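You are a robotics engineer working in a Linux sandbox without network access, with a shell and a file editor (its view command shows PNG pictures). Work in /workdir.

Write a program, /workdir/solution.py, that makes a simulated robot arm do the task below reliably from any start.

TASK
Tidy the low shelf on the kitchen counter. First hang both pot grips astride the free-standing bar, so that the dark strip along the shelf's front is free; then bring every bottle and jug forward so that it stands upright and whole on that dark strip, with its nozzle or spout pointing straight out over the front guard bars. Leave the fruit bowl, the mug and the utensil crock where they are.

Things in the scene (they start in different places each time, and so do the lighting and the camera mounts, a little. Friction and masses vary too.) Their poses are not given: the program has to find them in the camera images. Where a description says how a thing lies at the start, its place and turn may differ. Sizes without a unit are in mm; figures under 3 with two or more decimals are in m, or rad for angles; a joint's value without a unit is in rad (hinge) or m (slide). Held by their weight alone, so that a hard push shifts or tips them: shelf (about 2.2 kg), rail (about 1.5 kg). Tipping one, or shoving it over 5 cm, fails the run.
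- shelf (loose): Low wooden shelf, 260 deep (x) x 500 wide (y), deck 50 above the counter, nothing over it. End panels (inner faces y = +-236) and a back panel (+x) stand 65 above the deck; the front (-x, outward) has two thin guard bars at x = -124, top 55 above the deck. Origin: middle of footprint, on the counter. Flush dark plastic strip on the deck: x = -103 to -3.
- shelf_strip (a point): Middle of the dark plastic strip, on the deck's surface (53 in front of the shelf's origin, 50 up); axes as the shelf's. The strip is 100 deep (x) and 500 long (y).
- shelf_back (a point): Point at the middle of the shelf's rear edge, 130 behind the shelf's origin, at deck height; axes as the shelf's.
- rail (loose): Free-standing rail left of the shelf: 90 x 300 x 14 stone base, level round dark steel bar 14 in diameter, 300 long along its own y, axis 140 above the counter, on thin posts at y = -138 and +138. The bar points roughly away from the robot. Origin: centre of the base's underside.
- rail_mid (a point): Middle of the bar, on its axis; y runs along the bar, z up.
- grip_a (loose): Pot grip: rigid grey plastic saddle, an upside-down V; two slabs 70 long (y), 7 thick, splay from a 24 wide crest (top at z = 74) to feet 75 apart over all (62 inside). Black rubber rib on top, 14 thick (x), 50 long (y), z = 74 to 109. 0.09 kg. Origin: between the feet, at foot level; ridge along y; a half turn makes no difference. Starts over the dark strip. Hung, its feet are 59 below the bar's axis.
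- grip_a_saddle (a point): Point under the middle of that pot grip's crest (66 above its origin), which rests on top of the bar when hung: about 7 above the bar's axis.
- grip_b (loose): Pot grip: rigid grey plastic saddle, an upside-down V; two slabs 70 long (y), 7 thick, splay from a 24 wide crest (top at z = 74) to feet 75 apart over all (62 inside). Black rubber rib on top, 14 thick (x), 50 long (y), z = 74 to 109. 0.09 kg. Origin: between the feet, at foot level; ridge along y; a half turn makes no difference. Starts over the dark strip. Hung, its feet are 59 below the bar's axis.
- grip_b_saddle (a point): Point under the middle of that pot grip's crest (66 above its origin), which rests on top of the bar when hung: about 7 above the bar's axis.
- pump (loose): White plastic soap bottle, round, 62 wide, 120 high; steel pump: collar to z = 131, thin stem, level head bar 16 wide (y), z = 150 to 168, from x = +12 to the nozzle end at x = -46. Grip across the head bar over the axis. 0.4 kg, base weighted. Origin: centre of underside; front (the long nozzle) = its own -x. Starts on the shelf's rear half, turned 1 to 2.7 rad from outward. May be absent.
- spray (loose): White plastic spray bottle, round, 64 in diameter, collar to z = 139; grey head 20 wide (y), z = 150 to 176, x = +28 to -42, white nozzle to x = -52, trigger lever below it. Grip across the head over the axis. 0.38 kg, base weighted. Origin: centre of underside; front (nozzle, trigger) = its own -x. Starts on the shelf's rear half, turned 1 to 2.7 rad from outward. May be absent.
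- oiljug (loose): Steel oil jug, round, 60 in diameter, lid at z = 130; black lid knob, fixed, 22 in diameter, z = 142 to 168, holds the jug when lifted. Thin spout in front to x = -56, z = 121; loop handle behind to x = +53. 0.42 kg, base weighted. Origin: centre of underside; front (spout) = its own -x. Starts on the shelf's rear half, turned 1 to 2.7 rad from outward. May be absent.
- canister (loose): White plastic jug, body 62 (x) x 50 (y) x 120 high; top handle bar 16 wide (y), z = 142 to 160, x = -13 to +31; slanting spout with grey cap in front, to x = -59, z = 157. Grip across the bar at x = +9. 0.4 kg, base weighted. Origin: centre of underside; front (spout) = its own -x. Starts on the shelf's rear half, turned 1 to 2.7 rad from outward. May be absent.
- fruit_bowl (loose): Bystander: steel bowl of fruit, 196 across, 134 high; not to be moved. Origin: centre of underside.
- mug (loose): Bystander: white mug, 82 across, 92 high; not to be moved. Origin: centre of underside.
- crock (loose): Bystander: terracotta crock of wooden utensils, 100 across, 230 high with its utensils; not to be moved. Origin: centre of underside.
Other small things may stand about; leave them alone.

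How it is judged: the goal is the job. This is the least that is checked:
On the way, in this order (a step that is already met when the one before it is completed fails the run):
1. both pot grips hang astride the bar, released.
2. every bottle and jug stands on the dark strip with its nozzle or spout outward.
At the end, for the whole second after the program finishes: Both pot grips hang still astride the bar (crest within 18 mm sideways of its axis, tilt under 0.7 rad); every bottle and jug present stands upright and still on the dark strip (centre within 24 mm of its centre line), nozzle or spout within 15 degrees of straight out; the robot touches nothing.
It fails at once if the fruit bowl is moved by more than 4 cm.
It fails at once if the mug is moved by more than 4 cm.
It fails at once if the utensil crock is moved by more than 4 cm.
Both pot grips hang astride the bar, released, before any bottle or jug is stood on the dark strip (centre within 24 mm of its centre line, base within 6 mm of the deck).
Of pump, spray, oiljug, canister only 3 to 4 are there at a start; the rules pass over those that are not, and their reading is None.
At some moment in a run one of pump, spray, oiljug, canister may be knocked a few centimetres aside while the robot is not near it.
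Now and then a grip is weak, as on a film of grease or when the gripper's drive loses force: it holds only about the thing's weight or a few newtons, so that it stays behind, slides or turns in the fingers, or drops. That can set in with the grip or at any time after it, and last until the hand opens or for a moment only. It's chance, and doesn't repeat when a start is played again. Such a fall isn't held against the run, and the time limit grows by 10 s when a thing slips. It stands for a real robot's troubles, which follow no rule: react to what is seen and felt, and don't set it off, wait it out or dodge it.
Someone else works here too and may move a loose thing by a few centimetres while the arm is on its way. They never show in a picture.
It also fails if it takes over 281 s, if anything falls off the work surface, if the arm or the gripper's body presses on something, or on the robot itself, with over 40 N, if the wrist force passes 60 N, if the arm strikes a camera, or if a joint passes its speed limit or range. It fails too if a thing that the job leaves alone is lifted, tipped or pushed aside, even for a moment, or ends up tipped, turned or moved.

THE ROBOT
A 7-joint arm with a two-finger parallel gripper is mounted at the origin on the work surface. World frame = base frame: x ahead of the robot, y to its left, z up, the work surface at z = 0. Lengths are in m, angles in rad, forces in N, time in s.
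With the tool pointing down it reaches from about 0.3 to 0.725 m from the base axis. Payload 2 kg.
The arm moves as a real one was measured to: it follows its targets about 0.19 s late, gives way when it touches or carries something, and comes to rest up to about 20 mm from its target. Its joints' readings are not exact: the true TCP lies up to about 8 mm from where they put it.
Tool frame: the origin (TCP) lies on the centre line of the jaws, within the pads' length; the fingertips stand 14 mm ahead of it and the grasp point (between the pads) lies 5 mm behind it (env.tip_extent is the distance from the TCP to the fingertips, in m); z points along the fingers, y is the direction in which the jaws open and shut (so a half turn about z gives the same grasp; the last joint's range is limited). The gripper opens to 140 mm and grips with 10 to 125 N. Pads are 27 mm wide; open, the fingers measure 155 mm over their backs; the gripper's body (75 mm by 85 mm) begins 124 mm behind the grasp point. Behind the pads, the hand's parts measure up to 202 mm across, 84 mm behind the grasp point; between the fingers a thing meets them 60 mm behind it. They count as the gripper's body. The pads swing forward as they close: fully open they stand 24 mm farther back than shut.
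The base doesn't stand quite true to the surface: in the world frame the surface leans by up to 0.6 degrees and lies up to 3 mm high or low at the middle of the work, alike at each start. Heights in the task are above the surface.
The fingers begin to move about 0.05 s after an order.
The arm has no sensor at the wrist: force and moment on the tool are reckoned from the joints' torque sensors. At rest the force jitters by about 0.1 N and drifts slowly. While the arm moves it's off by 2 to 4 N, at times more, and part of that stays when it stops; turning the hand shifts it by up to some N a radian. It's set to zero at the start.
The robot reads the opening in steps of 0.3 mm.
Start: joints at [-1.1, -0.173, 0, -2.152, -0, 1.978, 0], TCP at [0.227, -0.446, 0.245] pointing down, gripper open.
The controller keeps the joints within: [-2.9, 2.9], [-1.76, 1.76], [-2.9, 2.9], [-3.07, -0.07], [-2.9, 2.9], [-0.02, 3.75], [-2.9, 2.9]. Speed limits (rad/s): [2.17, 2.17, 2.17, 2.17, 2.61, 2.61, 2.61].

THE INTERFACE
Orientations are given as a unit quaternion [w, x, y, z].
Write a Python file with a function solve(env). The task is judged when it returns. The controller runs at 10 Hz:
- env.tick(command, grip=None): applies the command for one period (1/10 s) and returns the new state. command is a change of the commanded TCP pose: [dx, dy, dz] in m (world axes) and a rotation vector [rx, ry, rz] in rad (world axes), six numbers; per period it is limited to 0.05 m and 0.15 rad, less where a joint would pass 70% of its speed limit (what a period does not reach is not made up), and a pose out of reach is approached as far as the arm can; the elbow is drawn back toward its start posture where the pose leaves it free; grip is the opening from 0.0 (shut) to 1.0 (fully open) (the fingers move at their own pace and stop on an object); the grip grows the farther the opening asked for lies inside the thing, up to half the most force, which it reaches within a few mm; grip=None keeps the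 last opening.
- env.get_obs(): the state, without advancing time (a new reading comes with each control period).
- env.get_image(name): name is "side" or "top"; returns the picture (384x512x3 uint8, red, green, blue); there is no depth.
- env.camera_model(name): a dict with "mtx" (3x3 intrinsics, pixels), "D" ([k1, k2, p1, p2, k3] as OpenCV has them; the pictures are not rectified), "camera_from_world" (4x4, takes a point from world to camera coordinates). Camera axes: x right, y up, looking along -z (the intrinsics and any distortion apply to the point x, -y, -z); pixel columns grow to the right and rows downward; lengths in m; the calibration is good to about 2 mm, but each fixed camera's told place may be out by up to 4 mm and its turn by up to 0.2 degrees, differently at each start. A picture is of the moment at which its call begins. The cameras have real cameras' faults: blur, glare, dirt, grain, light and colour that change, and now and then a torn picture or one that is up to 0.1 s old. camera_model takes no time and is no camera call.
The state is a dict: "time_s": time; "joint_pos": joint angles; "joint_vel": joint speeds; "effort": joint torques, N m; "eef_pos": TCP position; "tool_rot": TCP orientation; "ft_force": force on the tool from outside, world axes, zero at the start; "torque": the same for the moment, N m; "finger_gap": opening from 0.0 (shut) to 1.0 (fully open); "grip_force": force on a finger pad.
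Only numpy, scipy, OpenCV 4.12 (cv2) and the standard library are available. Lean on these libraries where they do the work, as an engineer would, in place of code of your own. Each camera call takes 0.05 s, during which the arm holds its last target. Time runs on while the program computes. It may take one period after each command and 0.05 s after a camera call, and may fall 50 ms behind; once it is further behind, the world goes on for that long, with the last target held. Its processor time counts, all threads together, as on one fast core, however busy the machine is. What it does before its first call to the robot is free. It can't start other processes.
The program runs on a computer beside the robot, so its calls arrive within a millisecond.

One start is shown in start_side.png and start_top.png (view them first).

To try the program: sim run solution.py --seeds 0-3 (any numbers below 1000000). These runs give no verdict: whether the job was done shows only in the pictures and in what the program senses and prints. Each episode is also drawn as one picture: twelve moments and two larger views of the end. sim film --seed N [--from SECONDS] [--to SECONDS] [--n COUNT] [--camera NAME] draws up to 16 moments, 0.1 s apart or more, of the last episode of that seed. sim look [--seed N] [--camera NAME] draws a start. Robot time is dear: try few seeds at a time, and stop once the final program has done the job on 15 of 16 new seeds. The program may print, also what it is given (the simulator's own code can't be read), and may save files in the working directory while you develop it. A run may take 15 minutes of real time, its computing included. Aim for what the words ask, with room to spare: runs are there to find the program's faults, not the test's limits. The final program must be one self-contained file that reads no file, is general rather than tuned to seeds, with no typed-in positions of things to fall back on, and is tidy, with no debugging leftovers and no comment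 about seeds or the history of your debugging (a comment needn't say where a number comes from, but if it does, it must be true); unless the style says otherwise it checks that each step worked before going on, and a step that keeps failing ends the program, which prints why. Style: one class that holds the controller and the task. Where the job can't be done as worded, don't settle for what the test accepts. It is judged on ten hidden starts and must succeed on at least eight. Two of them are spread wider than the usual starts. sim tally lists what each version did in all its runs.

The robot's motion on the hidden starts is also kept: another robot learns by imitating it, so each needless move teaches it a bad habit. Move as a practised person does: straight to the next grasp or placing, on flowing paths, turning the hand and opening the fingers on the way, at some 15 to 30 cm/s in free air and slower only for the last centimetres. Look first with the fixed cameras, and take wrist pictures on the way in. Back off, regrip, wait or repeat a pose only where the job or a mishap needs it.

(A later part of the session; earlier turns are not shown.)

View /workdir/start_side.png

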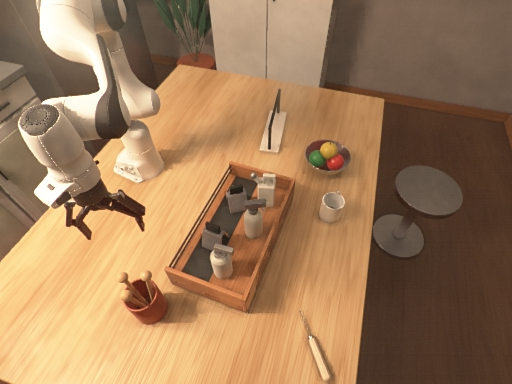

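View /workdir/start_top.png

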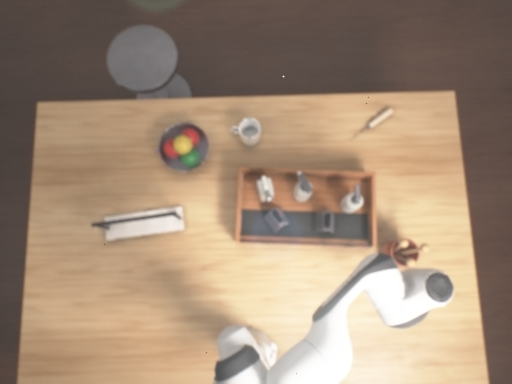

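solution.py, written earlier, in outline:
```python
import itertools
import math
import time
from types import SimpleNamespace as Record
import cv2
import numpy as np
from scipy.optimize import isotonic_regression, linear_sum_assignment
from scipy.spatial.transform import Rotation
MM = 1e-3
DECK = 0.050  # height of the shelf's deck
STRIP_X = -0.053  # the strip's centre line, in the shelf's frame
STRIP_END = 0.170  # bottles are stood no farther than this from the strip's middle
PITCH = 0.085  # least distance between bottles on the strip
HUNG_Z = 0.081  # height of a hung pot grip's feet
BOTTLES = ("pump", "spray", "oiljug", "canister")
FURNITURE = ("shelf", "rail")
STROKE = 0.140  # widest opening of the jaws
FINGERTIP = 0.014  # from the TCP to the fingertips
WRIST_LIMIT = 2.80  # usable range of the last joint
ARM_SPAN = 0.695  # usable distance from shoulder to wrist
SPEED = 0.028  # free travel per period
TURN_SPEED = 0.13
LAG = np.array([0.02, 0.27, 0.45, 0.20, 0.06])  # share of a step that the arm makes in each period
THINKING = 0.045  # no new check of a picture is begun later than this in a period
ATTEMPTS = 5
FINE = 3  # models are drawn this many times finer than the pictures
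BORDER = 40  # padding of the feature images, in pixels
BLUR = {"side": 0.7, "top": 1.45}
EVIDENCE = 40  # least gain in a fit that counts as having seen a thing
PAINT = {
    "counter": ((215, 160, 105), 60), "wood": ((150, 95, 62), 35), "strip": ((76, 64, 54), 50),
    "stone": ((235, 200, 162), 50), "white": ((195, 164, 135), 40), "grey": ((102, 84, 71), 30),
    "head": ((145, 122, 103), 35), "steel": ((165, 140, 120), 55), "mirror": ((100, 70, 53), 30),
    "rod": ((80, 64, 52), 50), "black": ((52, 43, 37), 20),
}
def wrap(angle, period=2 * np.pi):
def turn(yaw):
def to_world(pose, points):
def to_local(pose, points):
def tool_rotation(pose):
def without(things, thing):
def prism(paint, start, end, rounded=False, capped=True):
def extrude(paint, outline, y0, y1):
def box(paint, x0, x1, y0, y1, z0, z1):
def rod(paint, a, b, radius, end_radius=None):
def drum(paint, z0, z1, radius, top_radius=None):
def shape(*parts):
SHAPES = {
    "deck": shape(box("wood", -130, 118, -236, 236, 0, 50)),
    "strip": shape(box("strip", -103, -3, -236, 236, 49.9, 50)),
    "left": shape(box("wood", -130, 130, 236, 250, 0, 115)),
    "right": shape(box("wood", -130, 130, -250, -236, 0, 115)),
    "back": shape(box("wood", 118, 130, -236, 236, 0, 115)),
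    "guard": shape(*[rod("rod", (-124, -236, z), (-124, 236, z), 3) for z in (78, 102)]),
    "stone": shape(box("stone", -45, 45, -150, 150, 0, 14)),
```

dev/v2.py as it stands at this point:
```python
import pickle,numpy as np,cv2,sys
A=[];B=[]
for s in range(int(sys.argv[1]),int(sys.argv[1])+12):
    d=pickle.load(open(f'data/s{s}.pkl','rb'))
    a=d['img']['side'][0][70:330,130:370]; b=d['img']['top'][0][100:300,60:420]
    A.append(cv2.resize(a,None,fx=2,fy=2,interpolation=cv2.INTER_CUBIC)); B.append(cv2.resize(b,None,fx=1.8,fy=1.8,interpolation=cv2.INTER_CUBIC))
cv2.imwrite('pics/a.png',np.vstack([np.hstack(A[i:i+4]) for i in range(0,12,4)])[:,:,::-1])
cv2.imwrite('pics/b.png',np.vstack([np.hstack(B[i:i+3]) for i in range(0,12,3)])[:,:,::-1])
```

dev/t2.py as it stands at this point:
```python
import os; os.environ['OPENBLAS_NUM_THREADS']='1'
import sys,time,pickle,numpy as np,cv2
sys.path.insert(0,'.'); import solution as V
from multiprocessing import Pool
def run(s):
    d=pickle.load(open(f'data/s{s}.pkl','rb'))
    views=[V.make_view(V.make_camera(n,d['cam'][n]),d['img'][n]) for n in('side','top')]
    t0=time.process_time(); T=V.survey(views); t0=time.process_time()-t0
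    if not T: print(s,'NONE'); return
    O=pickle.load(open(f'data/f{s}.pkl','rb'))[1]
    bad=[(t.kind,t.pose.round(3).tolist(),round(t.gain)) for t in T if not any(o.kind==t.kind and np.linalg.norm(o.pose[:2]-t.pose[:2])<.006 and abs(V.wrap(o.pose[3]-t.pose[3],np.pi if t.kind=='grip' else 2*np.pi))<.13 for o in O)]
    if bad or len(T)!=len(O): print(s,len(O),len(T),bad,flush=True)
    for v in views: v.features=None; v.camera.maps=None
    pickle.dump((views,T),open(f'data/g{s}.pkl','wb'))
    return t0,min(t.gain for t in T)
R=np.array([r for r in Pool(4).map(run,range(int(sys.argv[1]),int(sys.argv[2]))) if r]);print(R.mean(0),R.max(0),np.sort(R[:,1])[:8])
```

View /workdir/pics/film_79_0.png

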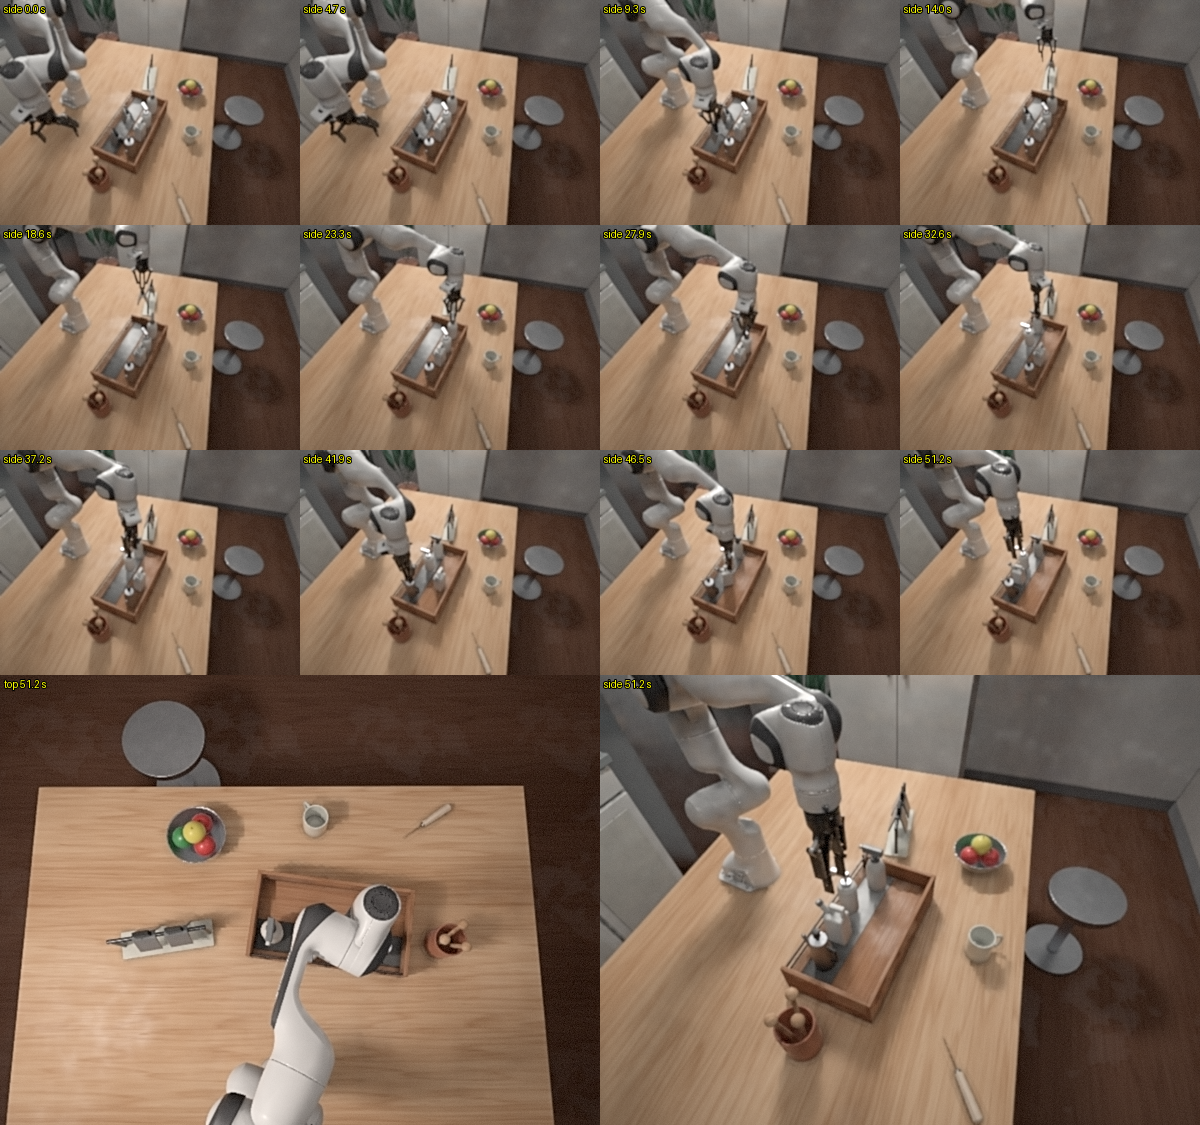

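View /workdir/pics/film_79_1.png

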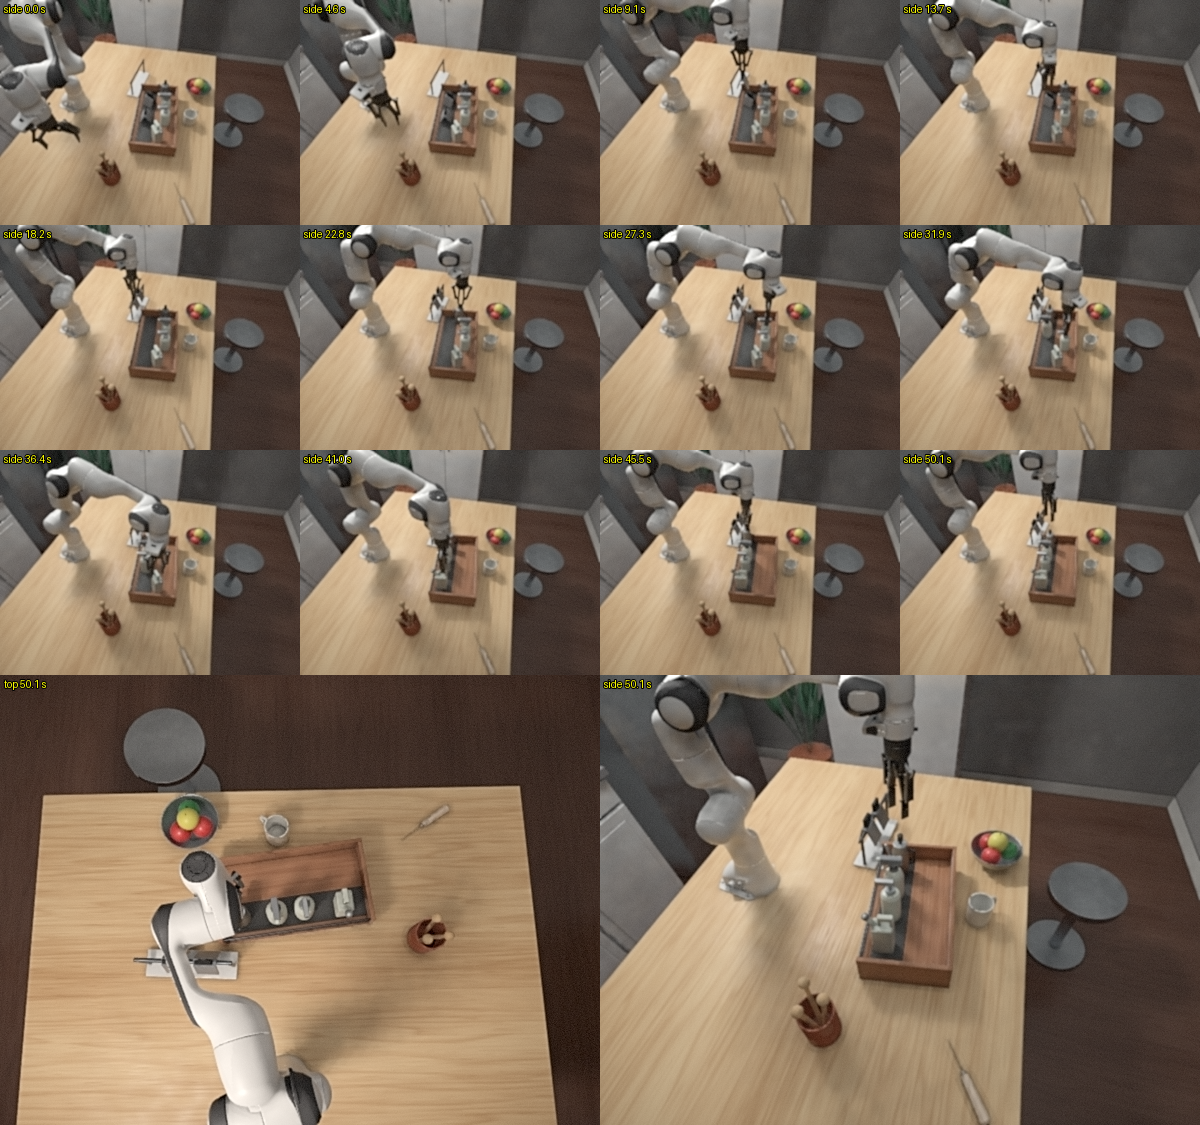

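```bash
cd /workdir; cat > dev/log.py <<'E'
import sys,pickle,numpy as np
sys.path.insert(0,'.'); import solution as S
from scipy.spatial.transform import Rotation as R
np.set_printoptions(precision=1,suppress=True,linewidth=200)
L=pickle.load(open(f'data/r{sys.argv[1]}.pkl','rb'))[0]
for i,(c,tr,g,o) in enumerate(L):
    if float(sys.argv[2])<=o['time_s']<=float(sys.argv[3]):
        due=sum(w*L[max(i-k,0)][0] for k,w in enumerate(S.LAG))
        r=(R.from_quat(o['tool_rot'],scalar_first=True)*S.tool_rotation(due).inv()).as_rotvec()
        print('%.2f'%o['time_s'],(c*1e3).round().astype(int),'e',(o['eef_pos']-due[:3])*1e3,(r*1e3).astype(int),'tr',(tr*1e3).astype(int),'gap %.1f F%.0f'%(o['finger_gap']*140,o['grip_force']),o['ft_force'])
E
python3 dev/log.py 1 19.5 25.2
cat > dev/ims.py <<'E'
import sys,pickle,numpy as np,cv2
sys.path.insert(0,'.'); import solution as S, util as U
L,IM,cams,_,fin=pickle.load(open(f'data/r{sys.argv[1]}.pkl','rb'))
out=[]
for n,st,im,th in IM:
    if float(sys.argv[2])<=st['time_s']<=float(sys.argv[3]) and th:
        c=cams[n=='top'];v=S.make_view(c,[im]);S.hide_arm(v,S.arm_outline(st)); v.image[...,2]+=50*(1-v.clear)
        T=[S.Record(kind=k,pose=p) for k,p in th]
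        u,w=S.project(c,T[0].pose[:3]+(0,0.1,.1)).astype(int)
        a=U.overlay(S,v,T,(u-65,w-90,u+55,w+90),4) if n=='side' else np.rot90(U.overlay(S,v,T,(u-85,w-60,u+95,w+60),4),-1).copy()
        cv2.putText(a,'%.1f'%st['time_s'],(5,25),0,.8,(255,0,0),2); out.append(a)
U.sheet(out[:12],4,'pics/a.png')
E
python3 dev/ims.py 0 26 33
```

View /workdir/pics/a.png

```text
19.57 [  487   199   268 -1627     0] e [ 9.7 -4.7 14.6] [ 11 -24 -28] tr [ 1  0  3 -7  4 -2] gap 62.1 F0 [-2.6 -0.3  0.8]
19.67 [  511   190   268 -1627     0] e [ 2.1 -1.8  8.4] [  9 -20 -25] tr [-1  0  0 -9  9  3] gap 62.1 F0 [-4.4  0.2  0.1]
19.77 [  536   181   268 -1627     0] e [-3.7  0.8  2.9] [  6 -16 -20] tr [ -1   1  -3 -11  13   8] gap 62.1 F0 [-2.5 -0.3 -0.9]
19.92 [  561   173   265 -1627     0] e [ 3.  -1.2 -4.1] [  2  -7 -14] tr [  0   0  -4 -13  16  12] gap 62.1 F0 [-2.4 -0.6  0.8]
20.07 [  583   165   257 -1627     0] e [ 6.4 -2.3 -9.5] [ -1   0 -10] tr [ -1   1  -2 -13  18  15] gap 62.1 F0 [-3.1 -0.4 -1.1]
20.17 [  599   159   243 -1627     0] e [-0.8  0.5 -9.5] [-4  1 -7] tr [ -3   1   0 -13  17  17] gap 62.1 F0 [-3.2 -0.1  0.8]
20.27 [  608   156   229 -1627     0] e [-5.5  2.  -7.1] [-7  2 -4] tr [ -3   1   2 -12  17  18] gap 62.1 F0 [-1.2 -0.8  0.2]
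20.37 [  610   155   218 -1627     0] e [-9.1  1.5 -4.7] [-11  10  -2] tr [ -1   1   4 -11  17  19] gap 62.1 F0 [-1.   0.8  0.6]
20.47 [  610   155   212 -1627     0] e [-6.7  2.4  6.5] [-11   4   0] tr [ 0  0  5 -8 14 20] gap 62.1 F0 [-0.6 -1.3  2.3]
20.57 [  610   155   209 -1627     0] e [-8.9  0.9  6.6] [-15  16   0] tr [ 2  0  3 -6 14 20] gap 62.1 F0 [-1.3 -1.1  0.5]
20.67 [  610   155   207 -1627     0] e [-8.4 -0.2  2.2] [-19  26   1] tr [ 5  0  2 -3 10 20] gap 62.1 F0 [-1.2 -1.3  0.6]
20.77 [  610   155   206 -1627     0] e [-6.  -0.7 -1.8] [-20  28   2] tr [ 7  0  1  0  5 20] gap 62.1 F0 [-3.3 -1.2  0.2]
20.87 [  610   155   206 -1627     0] e [-3.3 -1.2 -3.8] [-19  25   2] tr [ 9  0  1  4  0 19] gap 62.1 F0 [-2.1 -0.3 -2.4]
20.97 [  610   155   206 -1627     0] e [-0.7 -1.8 -3.7] [-18  20   2] tr [10  0  2  8 -5 19] gap 62.1 F0 [-1.9 -0.   0.2]
21.07 [  610   155   206 -1627     0] e [ 1.6 -2.3 -2.8] [-16  14   2] tr [10  1  3 12 -9 18] gap 62.1 F0 [-2.2 -1.6  0.6]
21.17 [  610   155   206 -1627     0] e [ 3.5 -2.6 -2.3] [-15   9   2] tr [  9   1   4  15 -11  18] gap 62.1 F0 [-0.8 -1.4 -1.1]
21.27 [  610   155   206 -1627     0] e [ 4.8 -2.6 -2. ] [-14   5   2] tr [  8   2   5  18 -13  17] gap 62.1 F0 [-2.1  0.4 -0.7]
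21.37 [  610   155   206 -1627     0] e [ 5.8 -2.4 -1.8] [-14   2   1] tr [  7   3   5  21 -14  17] gap 62.1 F0 [-2.6  0.   0.2]
21.47 [  610   155   206 -1627     0] e [ 6.3 -1.9 -1.6] [-12   1   1] tr [  5   3   6  24 -15  17] gap 62.1 F0 [-3.2  0.1  0.7]
21.57 [  610   155   206 -1627     0] e [ 6.4 -1.3 -1.3] [-10   0   0] tr [  4   4   6  27 -15  16] gap 62.1 F0 [-1.5 -0.1  0.7]
21.67 [  610   155   206 -1627     0] e [ 6.4 -0.6 -0.4] [-7  0  0] tr [  2   4   7  29 -15  16] gap 52.0 F0 [-2.9 -0.7  0.6]
21.77 [  610   155   206 -1627     0] e [6.4 0.3 0.8] [-5 -1  0] tr [  2   4   7  29 -15  16] gap 27.2 F0 [-1.2 -0.2  0.2]
21.87 [  610   155   206 -1627     0] e [6.2 0.8 1.4] [-4 -2  0] tr [  2   4   7  29 -15  16] gap 19.0 F61 [-1.8  0.6 -1.9]
21.97 [  610   155   206 -1627     0] e [6.1 0.8 1.3] [-3 -2  0] tr [  2   4   7  29 -15  16] gap 19.0 F61 [-2.7  0.1 -0.4]
22.07 [  610   155   207 -1627     0] e [6.1 0.8 1.3] [-3 -2  0] tr [  0   4   6  29 -15  16] gap 19.0 F61 [-2.2  0.  -0.6]
22.22 [  610   155   211 -1627     0] e [6.  0.8 0.9] [-3 -2  0] tr [ -1   4   6  30 -14  16] gap 19.0 F61 [-1.9 -0.  -1.5]
22.37 [  607   155   217 -1616     0] e [ 5.   0.7 -0.8] [-2 -2  0] tr [ -2   4   6  31 -14  16] gap 19.0 F61 [-1.7  0.3 -2.3]
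22.47 [  599   153   221 -1580     0] e [ 4.3  0.7 -4.2] [-2  0  1] tr [ -4   3   6  31 -13  16] gap 19.0 F61 [-1.3 -0.2 -4.3]
22.57 [  585   150   222 -1518     0] e [ 3.8  1.1 -8. ] [-1  1  4] tr [ -5   3   7  32 -13  16] gap 19.0 F61 [-0.9  1.4 -4.1]
22.67 [  569   147   222 -1445     0] e [ 3.8  1.5 -9.5] [0 5 7] tr [ -6   3   9  32 -13  15] gap 19.0 F61 [-0.3  0.1 -5.2]
22.77 [  552   143   222 -1372     0] e [ 3.5  1.6 -7.9] [ 0 10  8] tr [ -7   2  12  32 -15  13] gap 19.0 F61 [ 1.1 -0.  -4.4]
22.87 [  536   140   222 -1300     0] e [ 2.1  1.4 -4.2] [ 0 15  5] tr [ -8   2  14  32 -17  12] gap 19.0 F61 [ 1.1  1.5 -4.5]
22.97 [  522   137   222 -1238     0] e [0.2 1.2 0.2] [ 1 17  2] tr [ -9   2  15  32 -20  11] gap 19.0 F61 [-1.6  0.3 -5.6]
23.07 [  513   135   221 -1201     0] e [-2.1  0.9  4. ] [ 3 16  0] tr [ -9   1  15  32 -23  10] gap 19.0 F61 [-0.5  1.6 -3.1]
23.17 [  511   134   219 -1191     0] e [-4.8  0.4  6.3] [ 5 14 -5] tr [ -8   1  14  31 -27  10] gap 19.0 F61 [-1.2  0.5 -4.7]
23.27 [  511   134   215 -1191     0] e [-7.6 -0.3  7. ] [  7   9 -10] tr [ -7   1  13  30 -30  11] gap 19.0 F61 [-0.1  0.3 -4.2]
23.37 [  511   134   211 -1191     0] e [-9.4 -0.7  5.9] [  8   4 -10] tr [ -5   1  11  29 -32  13] gap 19.0 F61 [-0.9 -0.4 -3.7]
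23.47 [  511   134   207 -1191     0] e [-9.5 -0.6  3.4] [10  0 -8] tr [ -2   1   9  27 -32  15] gap 19.0 F61 [ 0.6  1.8 -3.8]
23.57 [  511   134   205 -1191     0] e [-9.5 -0.7  1.2] [10 -3 -5] tr [  0   1   8  25 -32  17] gap 19.0 F61 [-0.3  1.8 -5. ]
23.67 [  511   134   204 -1191     0] e [-9.1 -0.6 -0.1] [11 -4 -3] tr [  2   2   8  23 -32  18] gap 19.0 F61 [ 0.4  0.6 -5. ]
23.77 [  511   134   204 -1191     0] e [-7.5  0.1  1.8] [11 -8 -1] tr [  5   2   8  20 -31  19] gap 19.0 F61 [-0.2  0.3 -0.6]
23.87 [  511   134   204 -1191     0] e [-7.4  0.2  2.8] [12 -8 -1] tr [  7   2   7  18 -29  19] gap 19.0 F61 [-0.  -0.2 -0.9]
23.97 [  511   134   204 -1191     0] e [-7.2  0.3  3. ] [12 -9 -1] tr [  9   2   6  16 -27  20] gap 19.0 F61 [ 0.   0.3 -0.9]
24.07 [  511   134   204 -1191     0] e [-6.   0.6  3. ] [12 -9 -1] tr [ 11   2   6  13 -25  20] gap 19.0 F61 [-1.6 -0.8 -0.9]
24.17 [  511   134   204 -1191     0] e [-4.   1.1  3. ] [12 -9 -1] tr [ 13   1   5  11 -24  20] gap 19.0 F62 [-2.5  0.6  2.4]
24.27 [  507   135   207 -1192     8] e [-1.6  1.6  2.4] [ 11 -10  -1] tr [ 13   1   5  11 -24  20] gap 29.1 F0 [-1.2  0.9  0.9]
24.37 [  507   135   207 -1192     8] e [1.6 1.9 1.6] [  9 -11   0] tr [ 13   1   5  11 -24  20] gap 53.9 F0 [-0.8  1.8 -0.7]
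24.47 [  507   135   209 -1192     8] e [4.6 1.7 1.1] [  7 -14   0] tr [ 12   1   5  10 -21  20] gap 60.0 F0 [-1.2  0.4 -0.9]
24.57 [  508   135   217 -1181     7] e [6.4 1.8 0.9] [  6 -17   0] tr [ 10   1   5   9 -18  20] gap 60.0 F0 [ 0.   1.1 -0.8]
24.67 [  512   131   230 -1139     7] e [ 8.3  2.5 -0.3] [  7 -22   2] tr [  8   0   5   7 -14  20] gap 60.0 F0 [ 0.1  1.5 -0.8]
24.77 [  520   125   245 -1061     7] e [ 8.5  3.7 -2.1] [  7 -23   7] tr [  6   0   5   6 -10  19] gap 60.0 F0 [ 0.1  0.9 -1.4]
24.87 [ 531  116  258 -952    6] e [ 6.8  4.6 -2.7] [  7 -21  12] tr [ 3 -1  5  4 -5 18] gap 60.0 F0 [ 0.9  0.7 -0.7]
24.97 [ 543  106  266 -832    5] e [ 4.   4.5 -0.6] [  8 -20  16] tr [ 1 -2  6  3 -1 15] gap 60.0 F0 [-1.1  2.2 -1.1]
25.12 [ 555   97  268 -712    5] e [ 4.9 -2.4  9.8] [  9 -25  50] tr [ 0 -3  6  1  2 12] gap 60.0 F0 [1.8 1.2 1.9]
```

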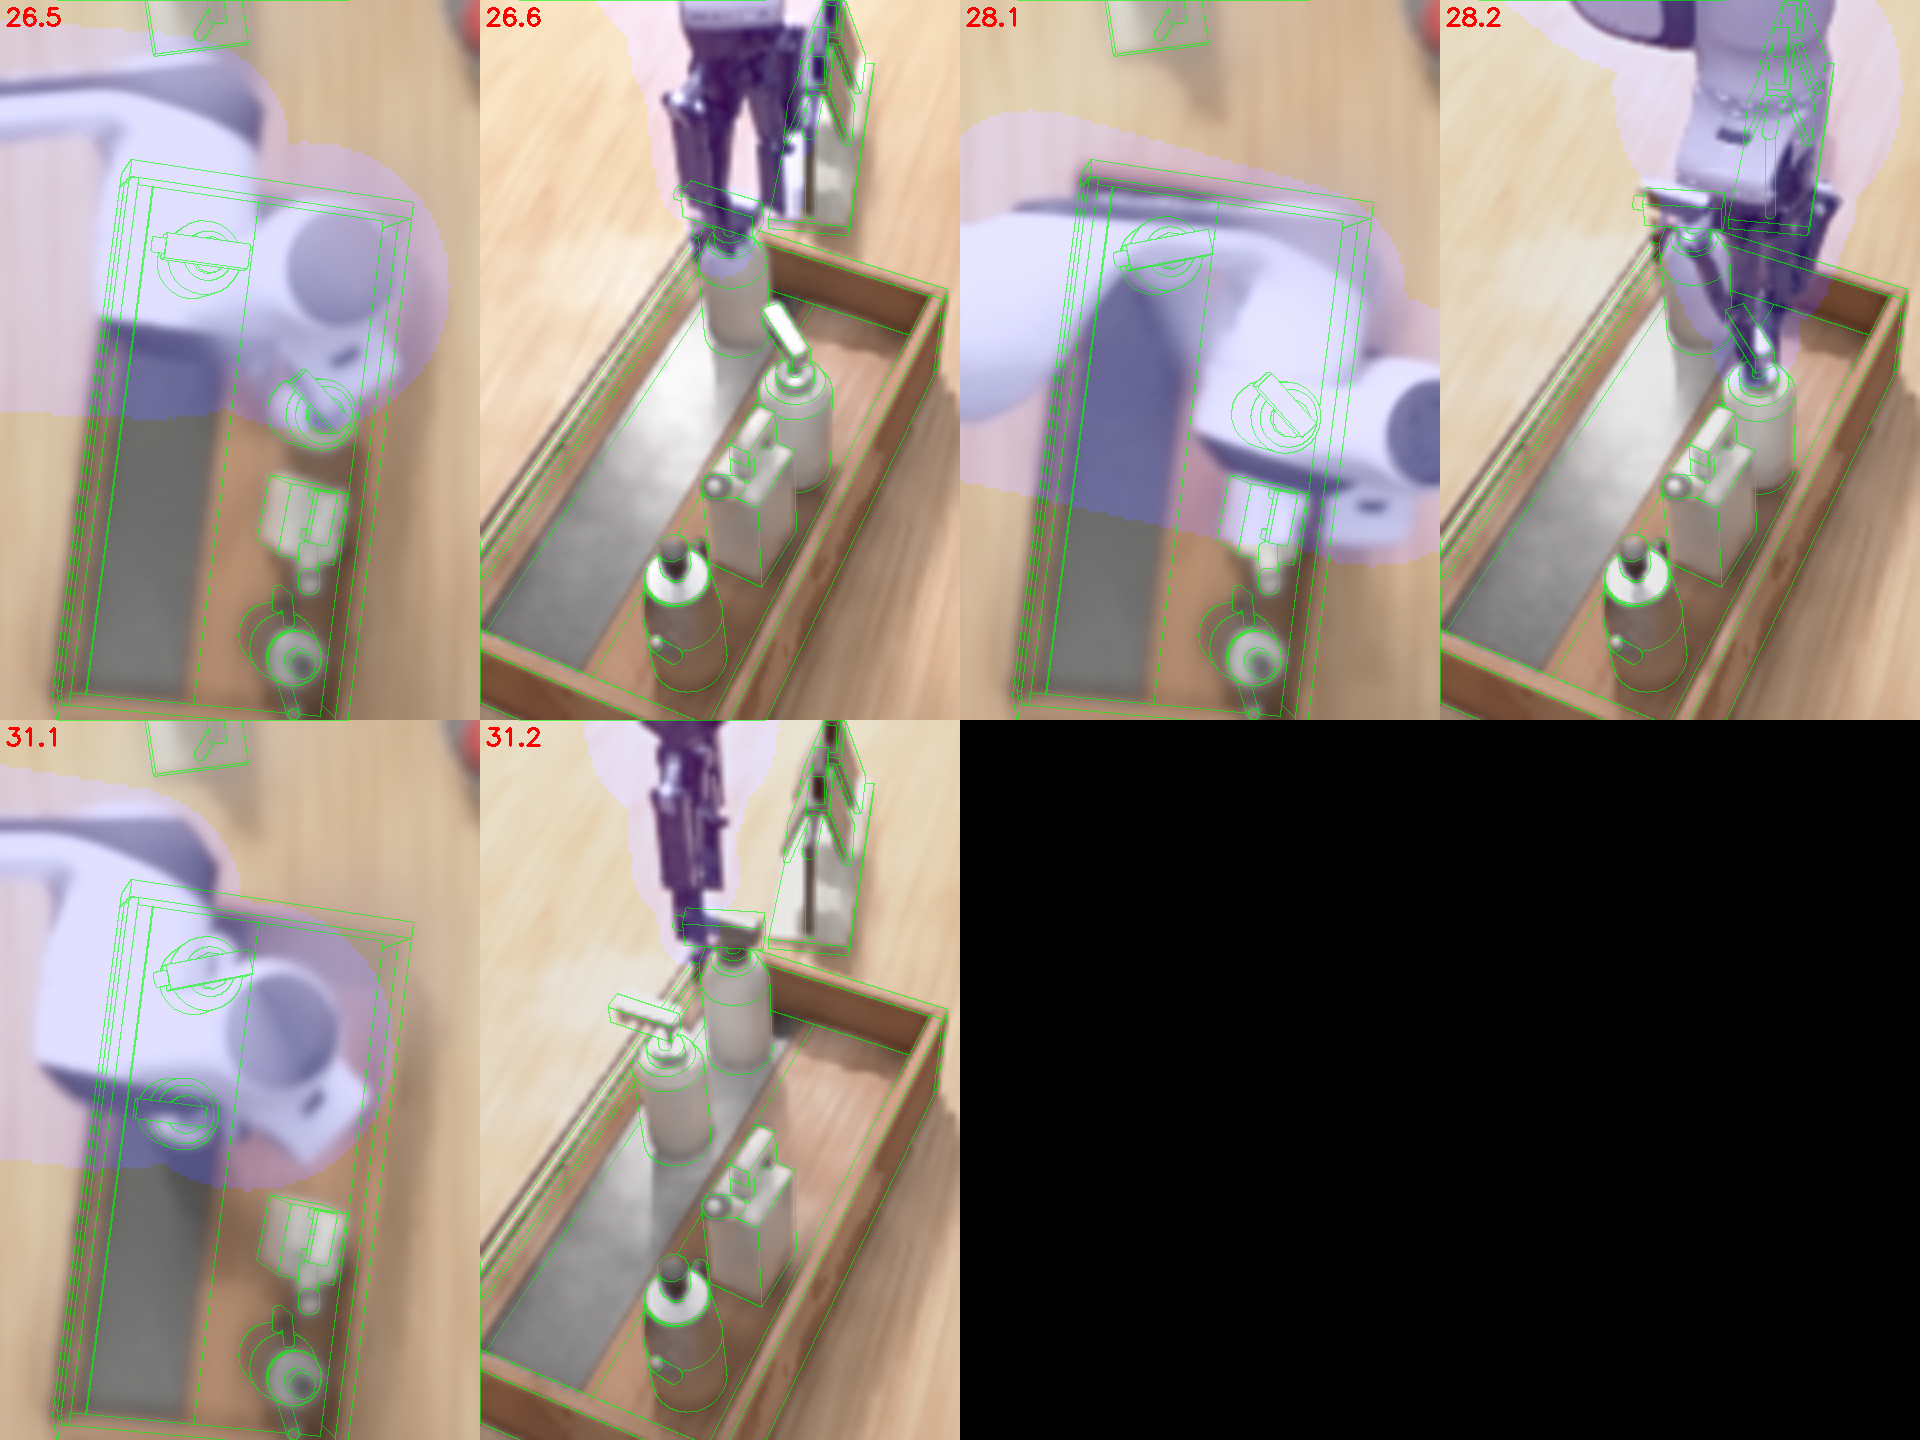

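```bash
cd /workdir; cp data/r0.pkl data/id0.pkl; cp data/r1.pkl data/id1.pkl; cat > dev/dyn.py <<'E'
import os; os.environ['OPENBLAS_NUM_THREADS']='1'
import numpy as np
DH=((0,.333,0),(0,0,-1),(0,.316,1),(.0825,0,1),(-.0825,.384,-1),(0,0,1),(.088,0,1))
m=[4.97,.65,3.23,3.59,1.23,1.67,1.9]
com=np.array([[0,0,-.05],[0,-.03,0],[.028,.039,-.067],[-.053,.104,.027],[-.012,.041,-.038],[.06,-.014,-.01],[0,0,.14]])
I=[.02,.015,.03,.025,.025,.004,.01]
def fk(q,L=.337):
    p=np.zeros(3);A=np.eye(3);P=[];AA=[]
    for (a,d,t),x in zip(DH,q):
        p=p+a*A[:,0];c,s=np.cos(x),np.sin(x);k=1-abs(t)
        A=A@np.array([[1,0,0],[0,k,-t],[0,t,k]])@np.array([[c,-s,0],[s,c,0],[0,0,1]]);p=p+d*A[:,2];P.append(p);AA.append(A)
    P=np.array(P);AA=np.array(AA);Z=AA[:,:,2];tcp=p+L*A[:,2]
    J=np.vstack([np.cross(Z,tcp-P).T,Z.T]);M=np.zeros((7,7))
    for i in range(7):
        v=np.cross(Z,P[i]+AA[i]@com[i]-P);w=Z.copy();v[i+1:]=0;w[i+1:]=0;M+=m[i]*v@v.T+I[i]*w@w.T
    return tcp,A,J,M
def mats(p,J,M):
    Jt=np.swapaxes(J,-1,-2)
    K=Jt*np.repeat(p[21:23],3)@J+np.diag(p[:7]);D=Jt*np.repeat(p[23:25],3)@J+np.diag(p[7:14])
    return K,D,M+p[25]*np.eye(7)
def adv(p,q,v,qd0,qd,J,M,T,load,n=12):
    K,D,M=mats(p,J,M);h=(T/n)[:,None];f=p[14:21]
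    for i in range(n):
        a=np.clip(((i+.5)*h)/p[26],0,1)
        tau=np.einsum('nij,nj->ni',K,qd0+(qd-qd0)*a-q)-J[:,2]*(load[:,None]+p[27]-3)
        rhs=np.einsum('nij,nj->ni',M,v)+h*tau;w=v
        for _ in range(2):
            w=np.linalg.solve(M+h[...,None]*(D+np.eye(7)*(f/np.sqrt(w**2+p[28]**2))[:,None]),rhs[...,None])[...,0]
        v=w;q=q+h*v
    return q,v
E
cat > dev/ident.py <<'E'
from dyn import *
import sys,pickle;sys.path.insert(0,'.');import solution as S
from scipy.spatial.transform import Rotation as R
from scipy.optimize import least_squares
np.set_printoptions(precision=3,suppress=True,linewidth=200)
W=[];H=10
for fn in('id0','id1'):
    L=pickle.load(open(f'data/{fn}.pkl','rb'))[0];rows=[]
    o=L[0][3];t,A,_,_=fk(o['joint_pos'],0);print('tool',A.T@(o['eef_pos']-t))
    for c,tr,g,o in L:
        q=o['joint_pos'];_,_,J,M=fk(q)
        e=np.r_[c[:3]+tr[:3]+(.0006,-.0011,.0021)-o['eef_pos'],(R.from_rotvec(tr[3:])*S.tool_rotation(c)*R.from_quat(o['tool_rot'],scalar_first=True).inv()).as_rotvec()]
        Jp=np.linalg.pinv(J);qd=q+Jp@e+.2*(np.eye(7)-Jp@J)@o['joint_vel']
        load=(3.9 if o['finger_gap']>.09 else .9)*(o['grip_force']>5)
        rows.append((q,o['joint_vel'],qd,J,M,o['time_s'],load))
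    for i in range(0,len(rows)-H-1,5):
        w=rows[i:i+H+1]
        if len({r[6] for r in rows[max(i-4,0):i+H+6]})==1: W.append(w)
X=[np.array([[r[k] for r in w] for w in W]) for k in range(7)];print(len(W))
p0=np.array([40,30,50,25,35,25,10,4,6,5,5,3,2,1,.8,.8,.8,.8,.5,.4,.4,400,15,37,2,.1,.03,3,.004])
def res(z,raw=False):
    p=p0*np.exp(z);q,v=X[0][:,0],X[1][:,0];out=[]
    for k in range(1,H+1):
        ex=np.maximum(X[5][:,k]-X[5][:,k-1]-.1,1e-5)
        q,v=adv(p,q,v,X[2][:,k-1],X[2][:,k-1],X[3][:,k],X[4][:,k],ex,X[6][:,k],5)
        q,v=adv(p,q,v,X[2][:,k-1],X[2][:,k],X[3][:,k],X[4][:,k],ex*0+.1,X[6][:,k])
        out.append(np.einsum('nij,nj->ni',X[3][:,k],q-X[0][:,k])*np.repeat([1e3,300],3))
    return np.array(out) if raw else np.r_[np.ravel(out),z*4]
print(res(p0*0,1).std((0,1)))
r=least_squares(res,p0*0,loss='soft_l1',max_nfev=25);print(res(r.x,1).std((0,1)));p=p0*np.exp(r.x);print(p[:7],p[7:14],p[14:21],p[21:]);np.save('data/p.npy',p)
E
time python3 dev/ident.py
```

```text
tool [-0.    -0.     0.337]
tool [-0.    -0.     0.337]
60
[10.383 19.3    9.072  3.937  4.014 17.686]
[2.467 2.525 2.396 1.288 1.299 0.7  ]
[122.522  37.697  95.152  65.581 138.62   40.315   9.198] [17.115  7.707 12.98  16.496  9.095  5.533  1.299] [1.294 0.641 0.967 1.56  3.46  1.73  0.559] [301.535  17.023  33.894   2.678   0.077   1.13    4.886   0.001]

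real	0m12.233s
user	0m12.110s
sys	0m0.110s
```

```bash
cd /workdir; python3 - <<'E'
s=open('dev/ident.py').read()
s=s.replace("    for c,tr,g,o in L:\n","    rot=R.from_quat(o['tool_rot'],scalar_first=True);r0=rot.inv()*R.from_euler('ZYX',[-1.1,0,np.pi])\n    for c,tr,g,o in L:\n        tw=(R.from_rotvec(tr[3:])*S.tool_rotation(c)*rot.inv()).as_rotvec();rot=R.from_rotvec(tw*.145/max(np.linalg.norm(tw),.145))*rot\n")
s=s.replace("(R.from_rotvec(tr[3:])*S.tool_rotation(c)*R.from_quat(o","(rot*r0*R.from_quat(o")
s=s.replace("        load=(3.9","""        t0,A0,_,_=fk(q);tg=t0+e[:3];Rg=R.from_rotvec(e[3:])*R.from_matrix(A0)
        for _ in range(3):
            t1,A1,J1,_=fk(qd);qd=qd+np.linalg.pinv(J1)@np.r_[tg-t1,(Rg*R.from_matrix(A1).inv()).as_rotvec()]
        load=(3.9""")
s=s.replace(".1,.03,3,.004]",".1,.05,3,.004,.03]")
open('dev/ident.py','w').write(s)
s=open('dev/dyn.py').read()
s=s.replace("np.clip(((i+.5)*h)/p[26],0,1)","np.clip(((i+.5)*h-p[29])/p[26]+.5,0,1)")
open('dev/dyn.py','w').write(s)
E
python3 dev/ident.py
```

```text
tool [-0.    -0.     0.337]
tool [-0.    -0.     0.337]
60
[ 9.309 16.983  7.96   3.839  3.762 15.515]
[1.477 1.66  2.022 0.574 0.82  0.521]
[131.361  39.724  99.396  33.914 112.172  43.612  11.722] [17.489  7.995 13.565  9.331 10.792  5.547  1.602] [1.214 0.752 1.103 0.999 2.624 1.726 0.657] [283.74   18.829  28.784   2.891   0.087   0.048   5.127   0.001   0.12 ]
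```

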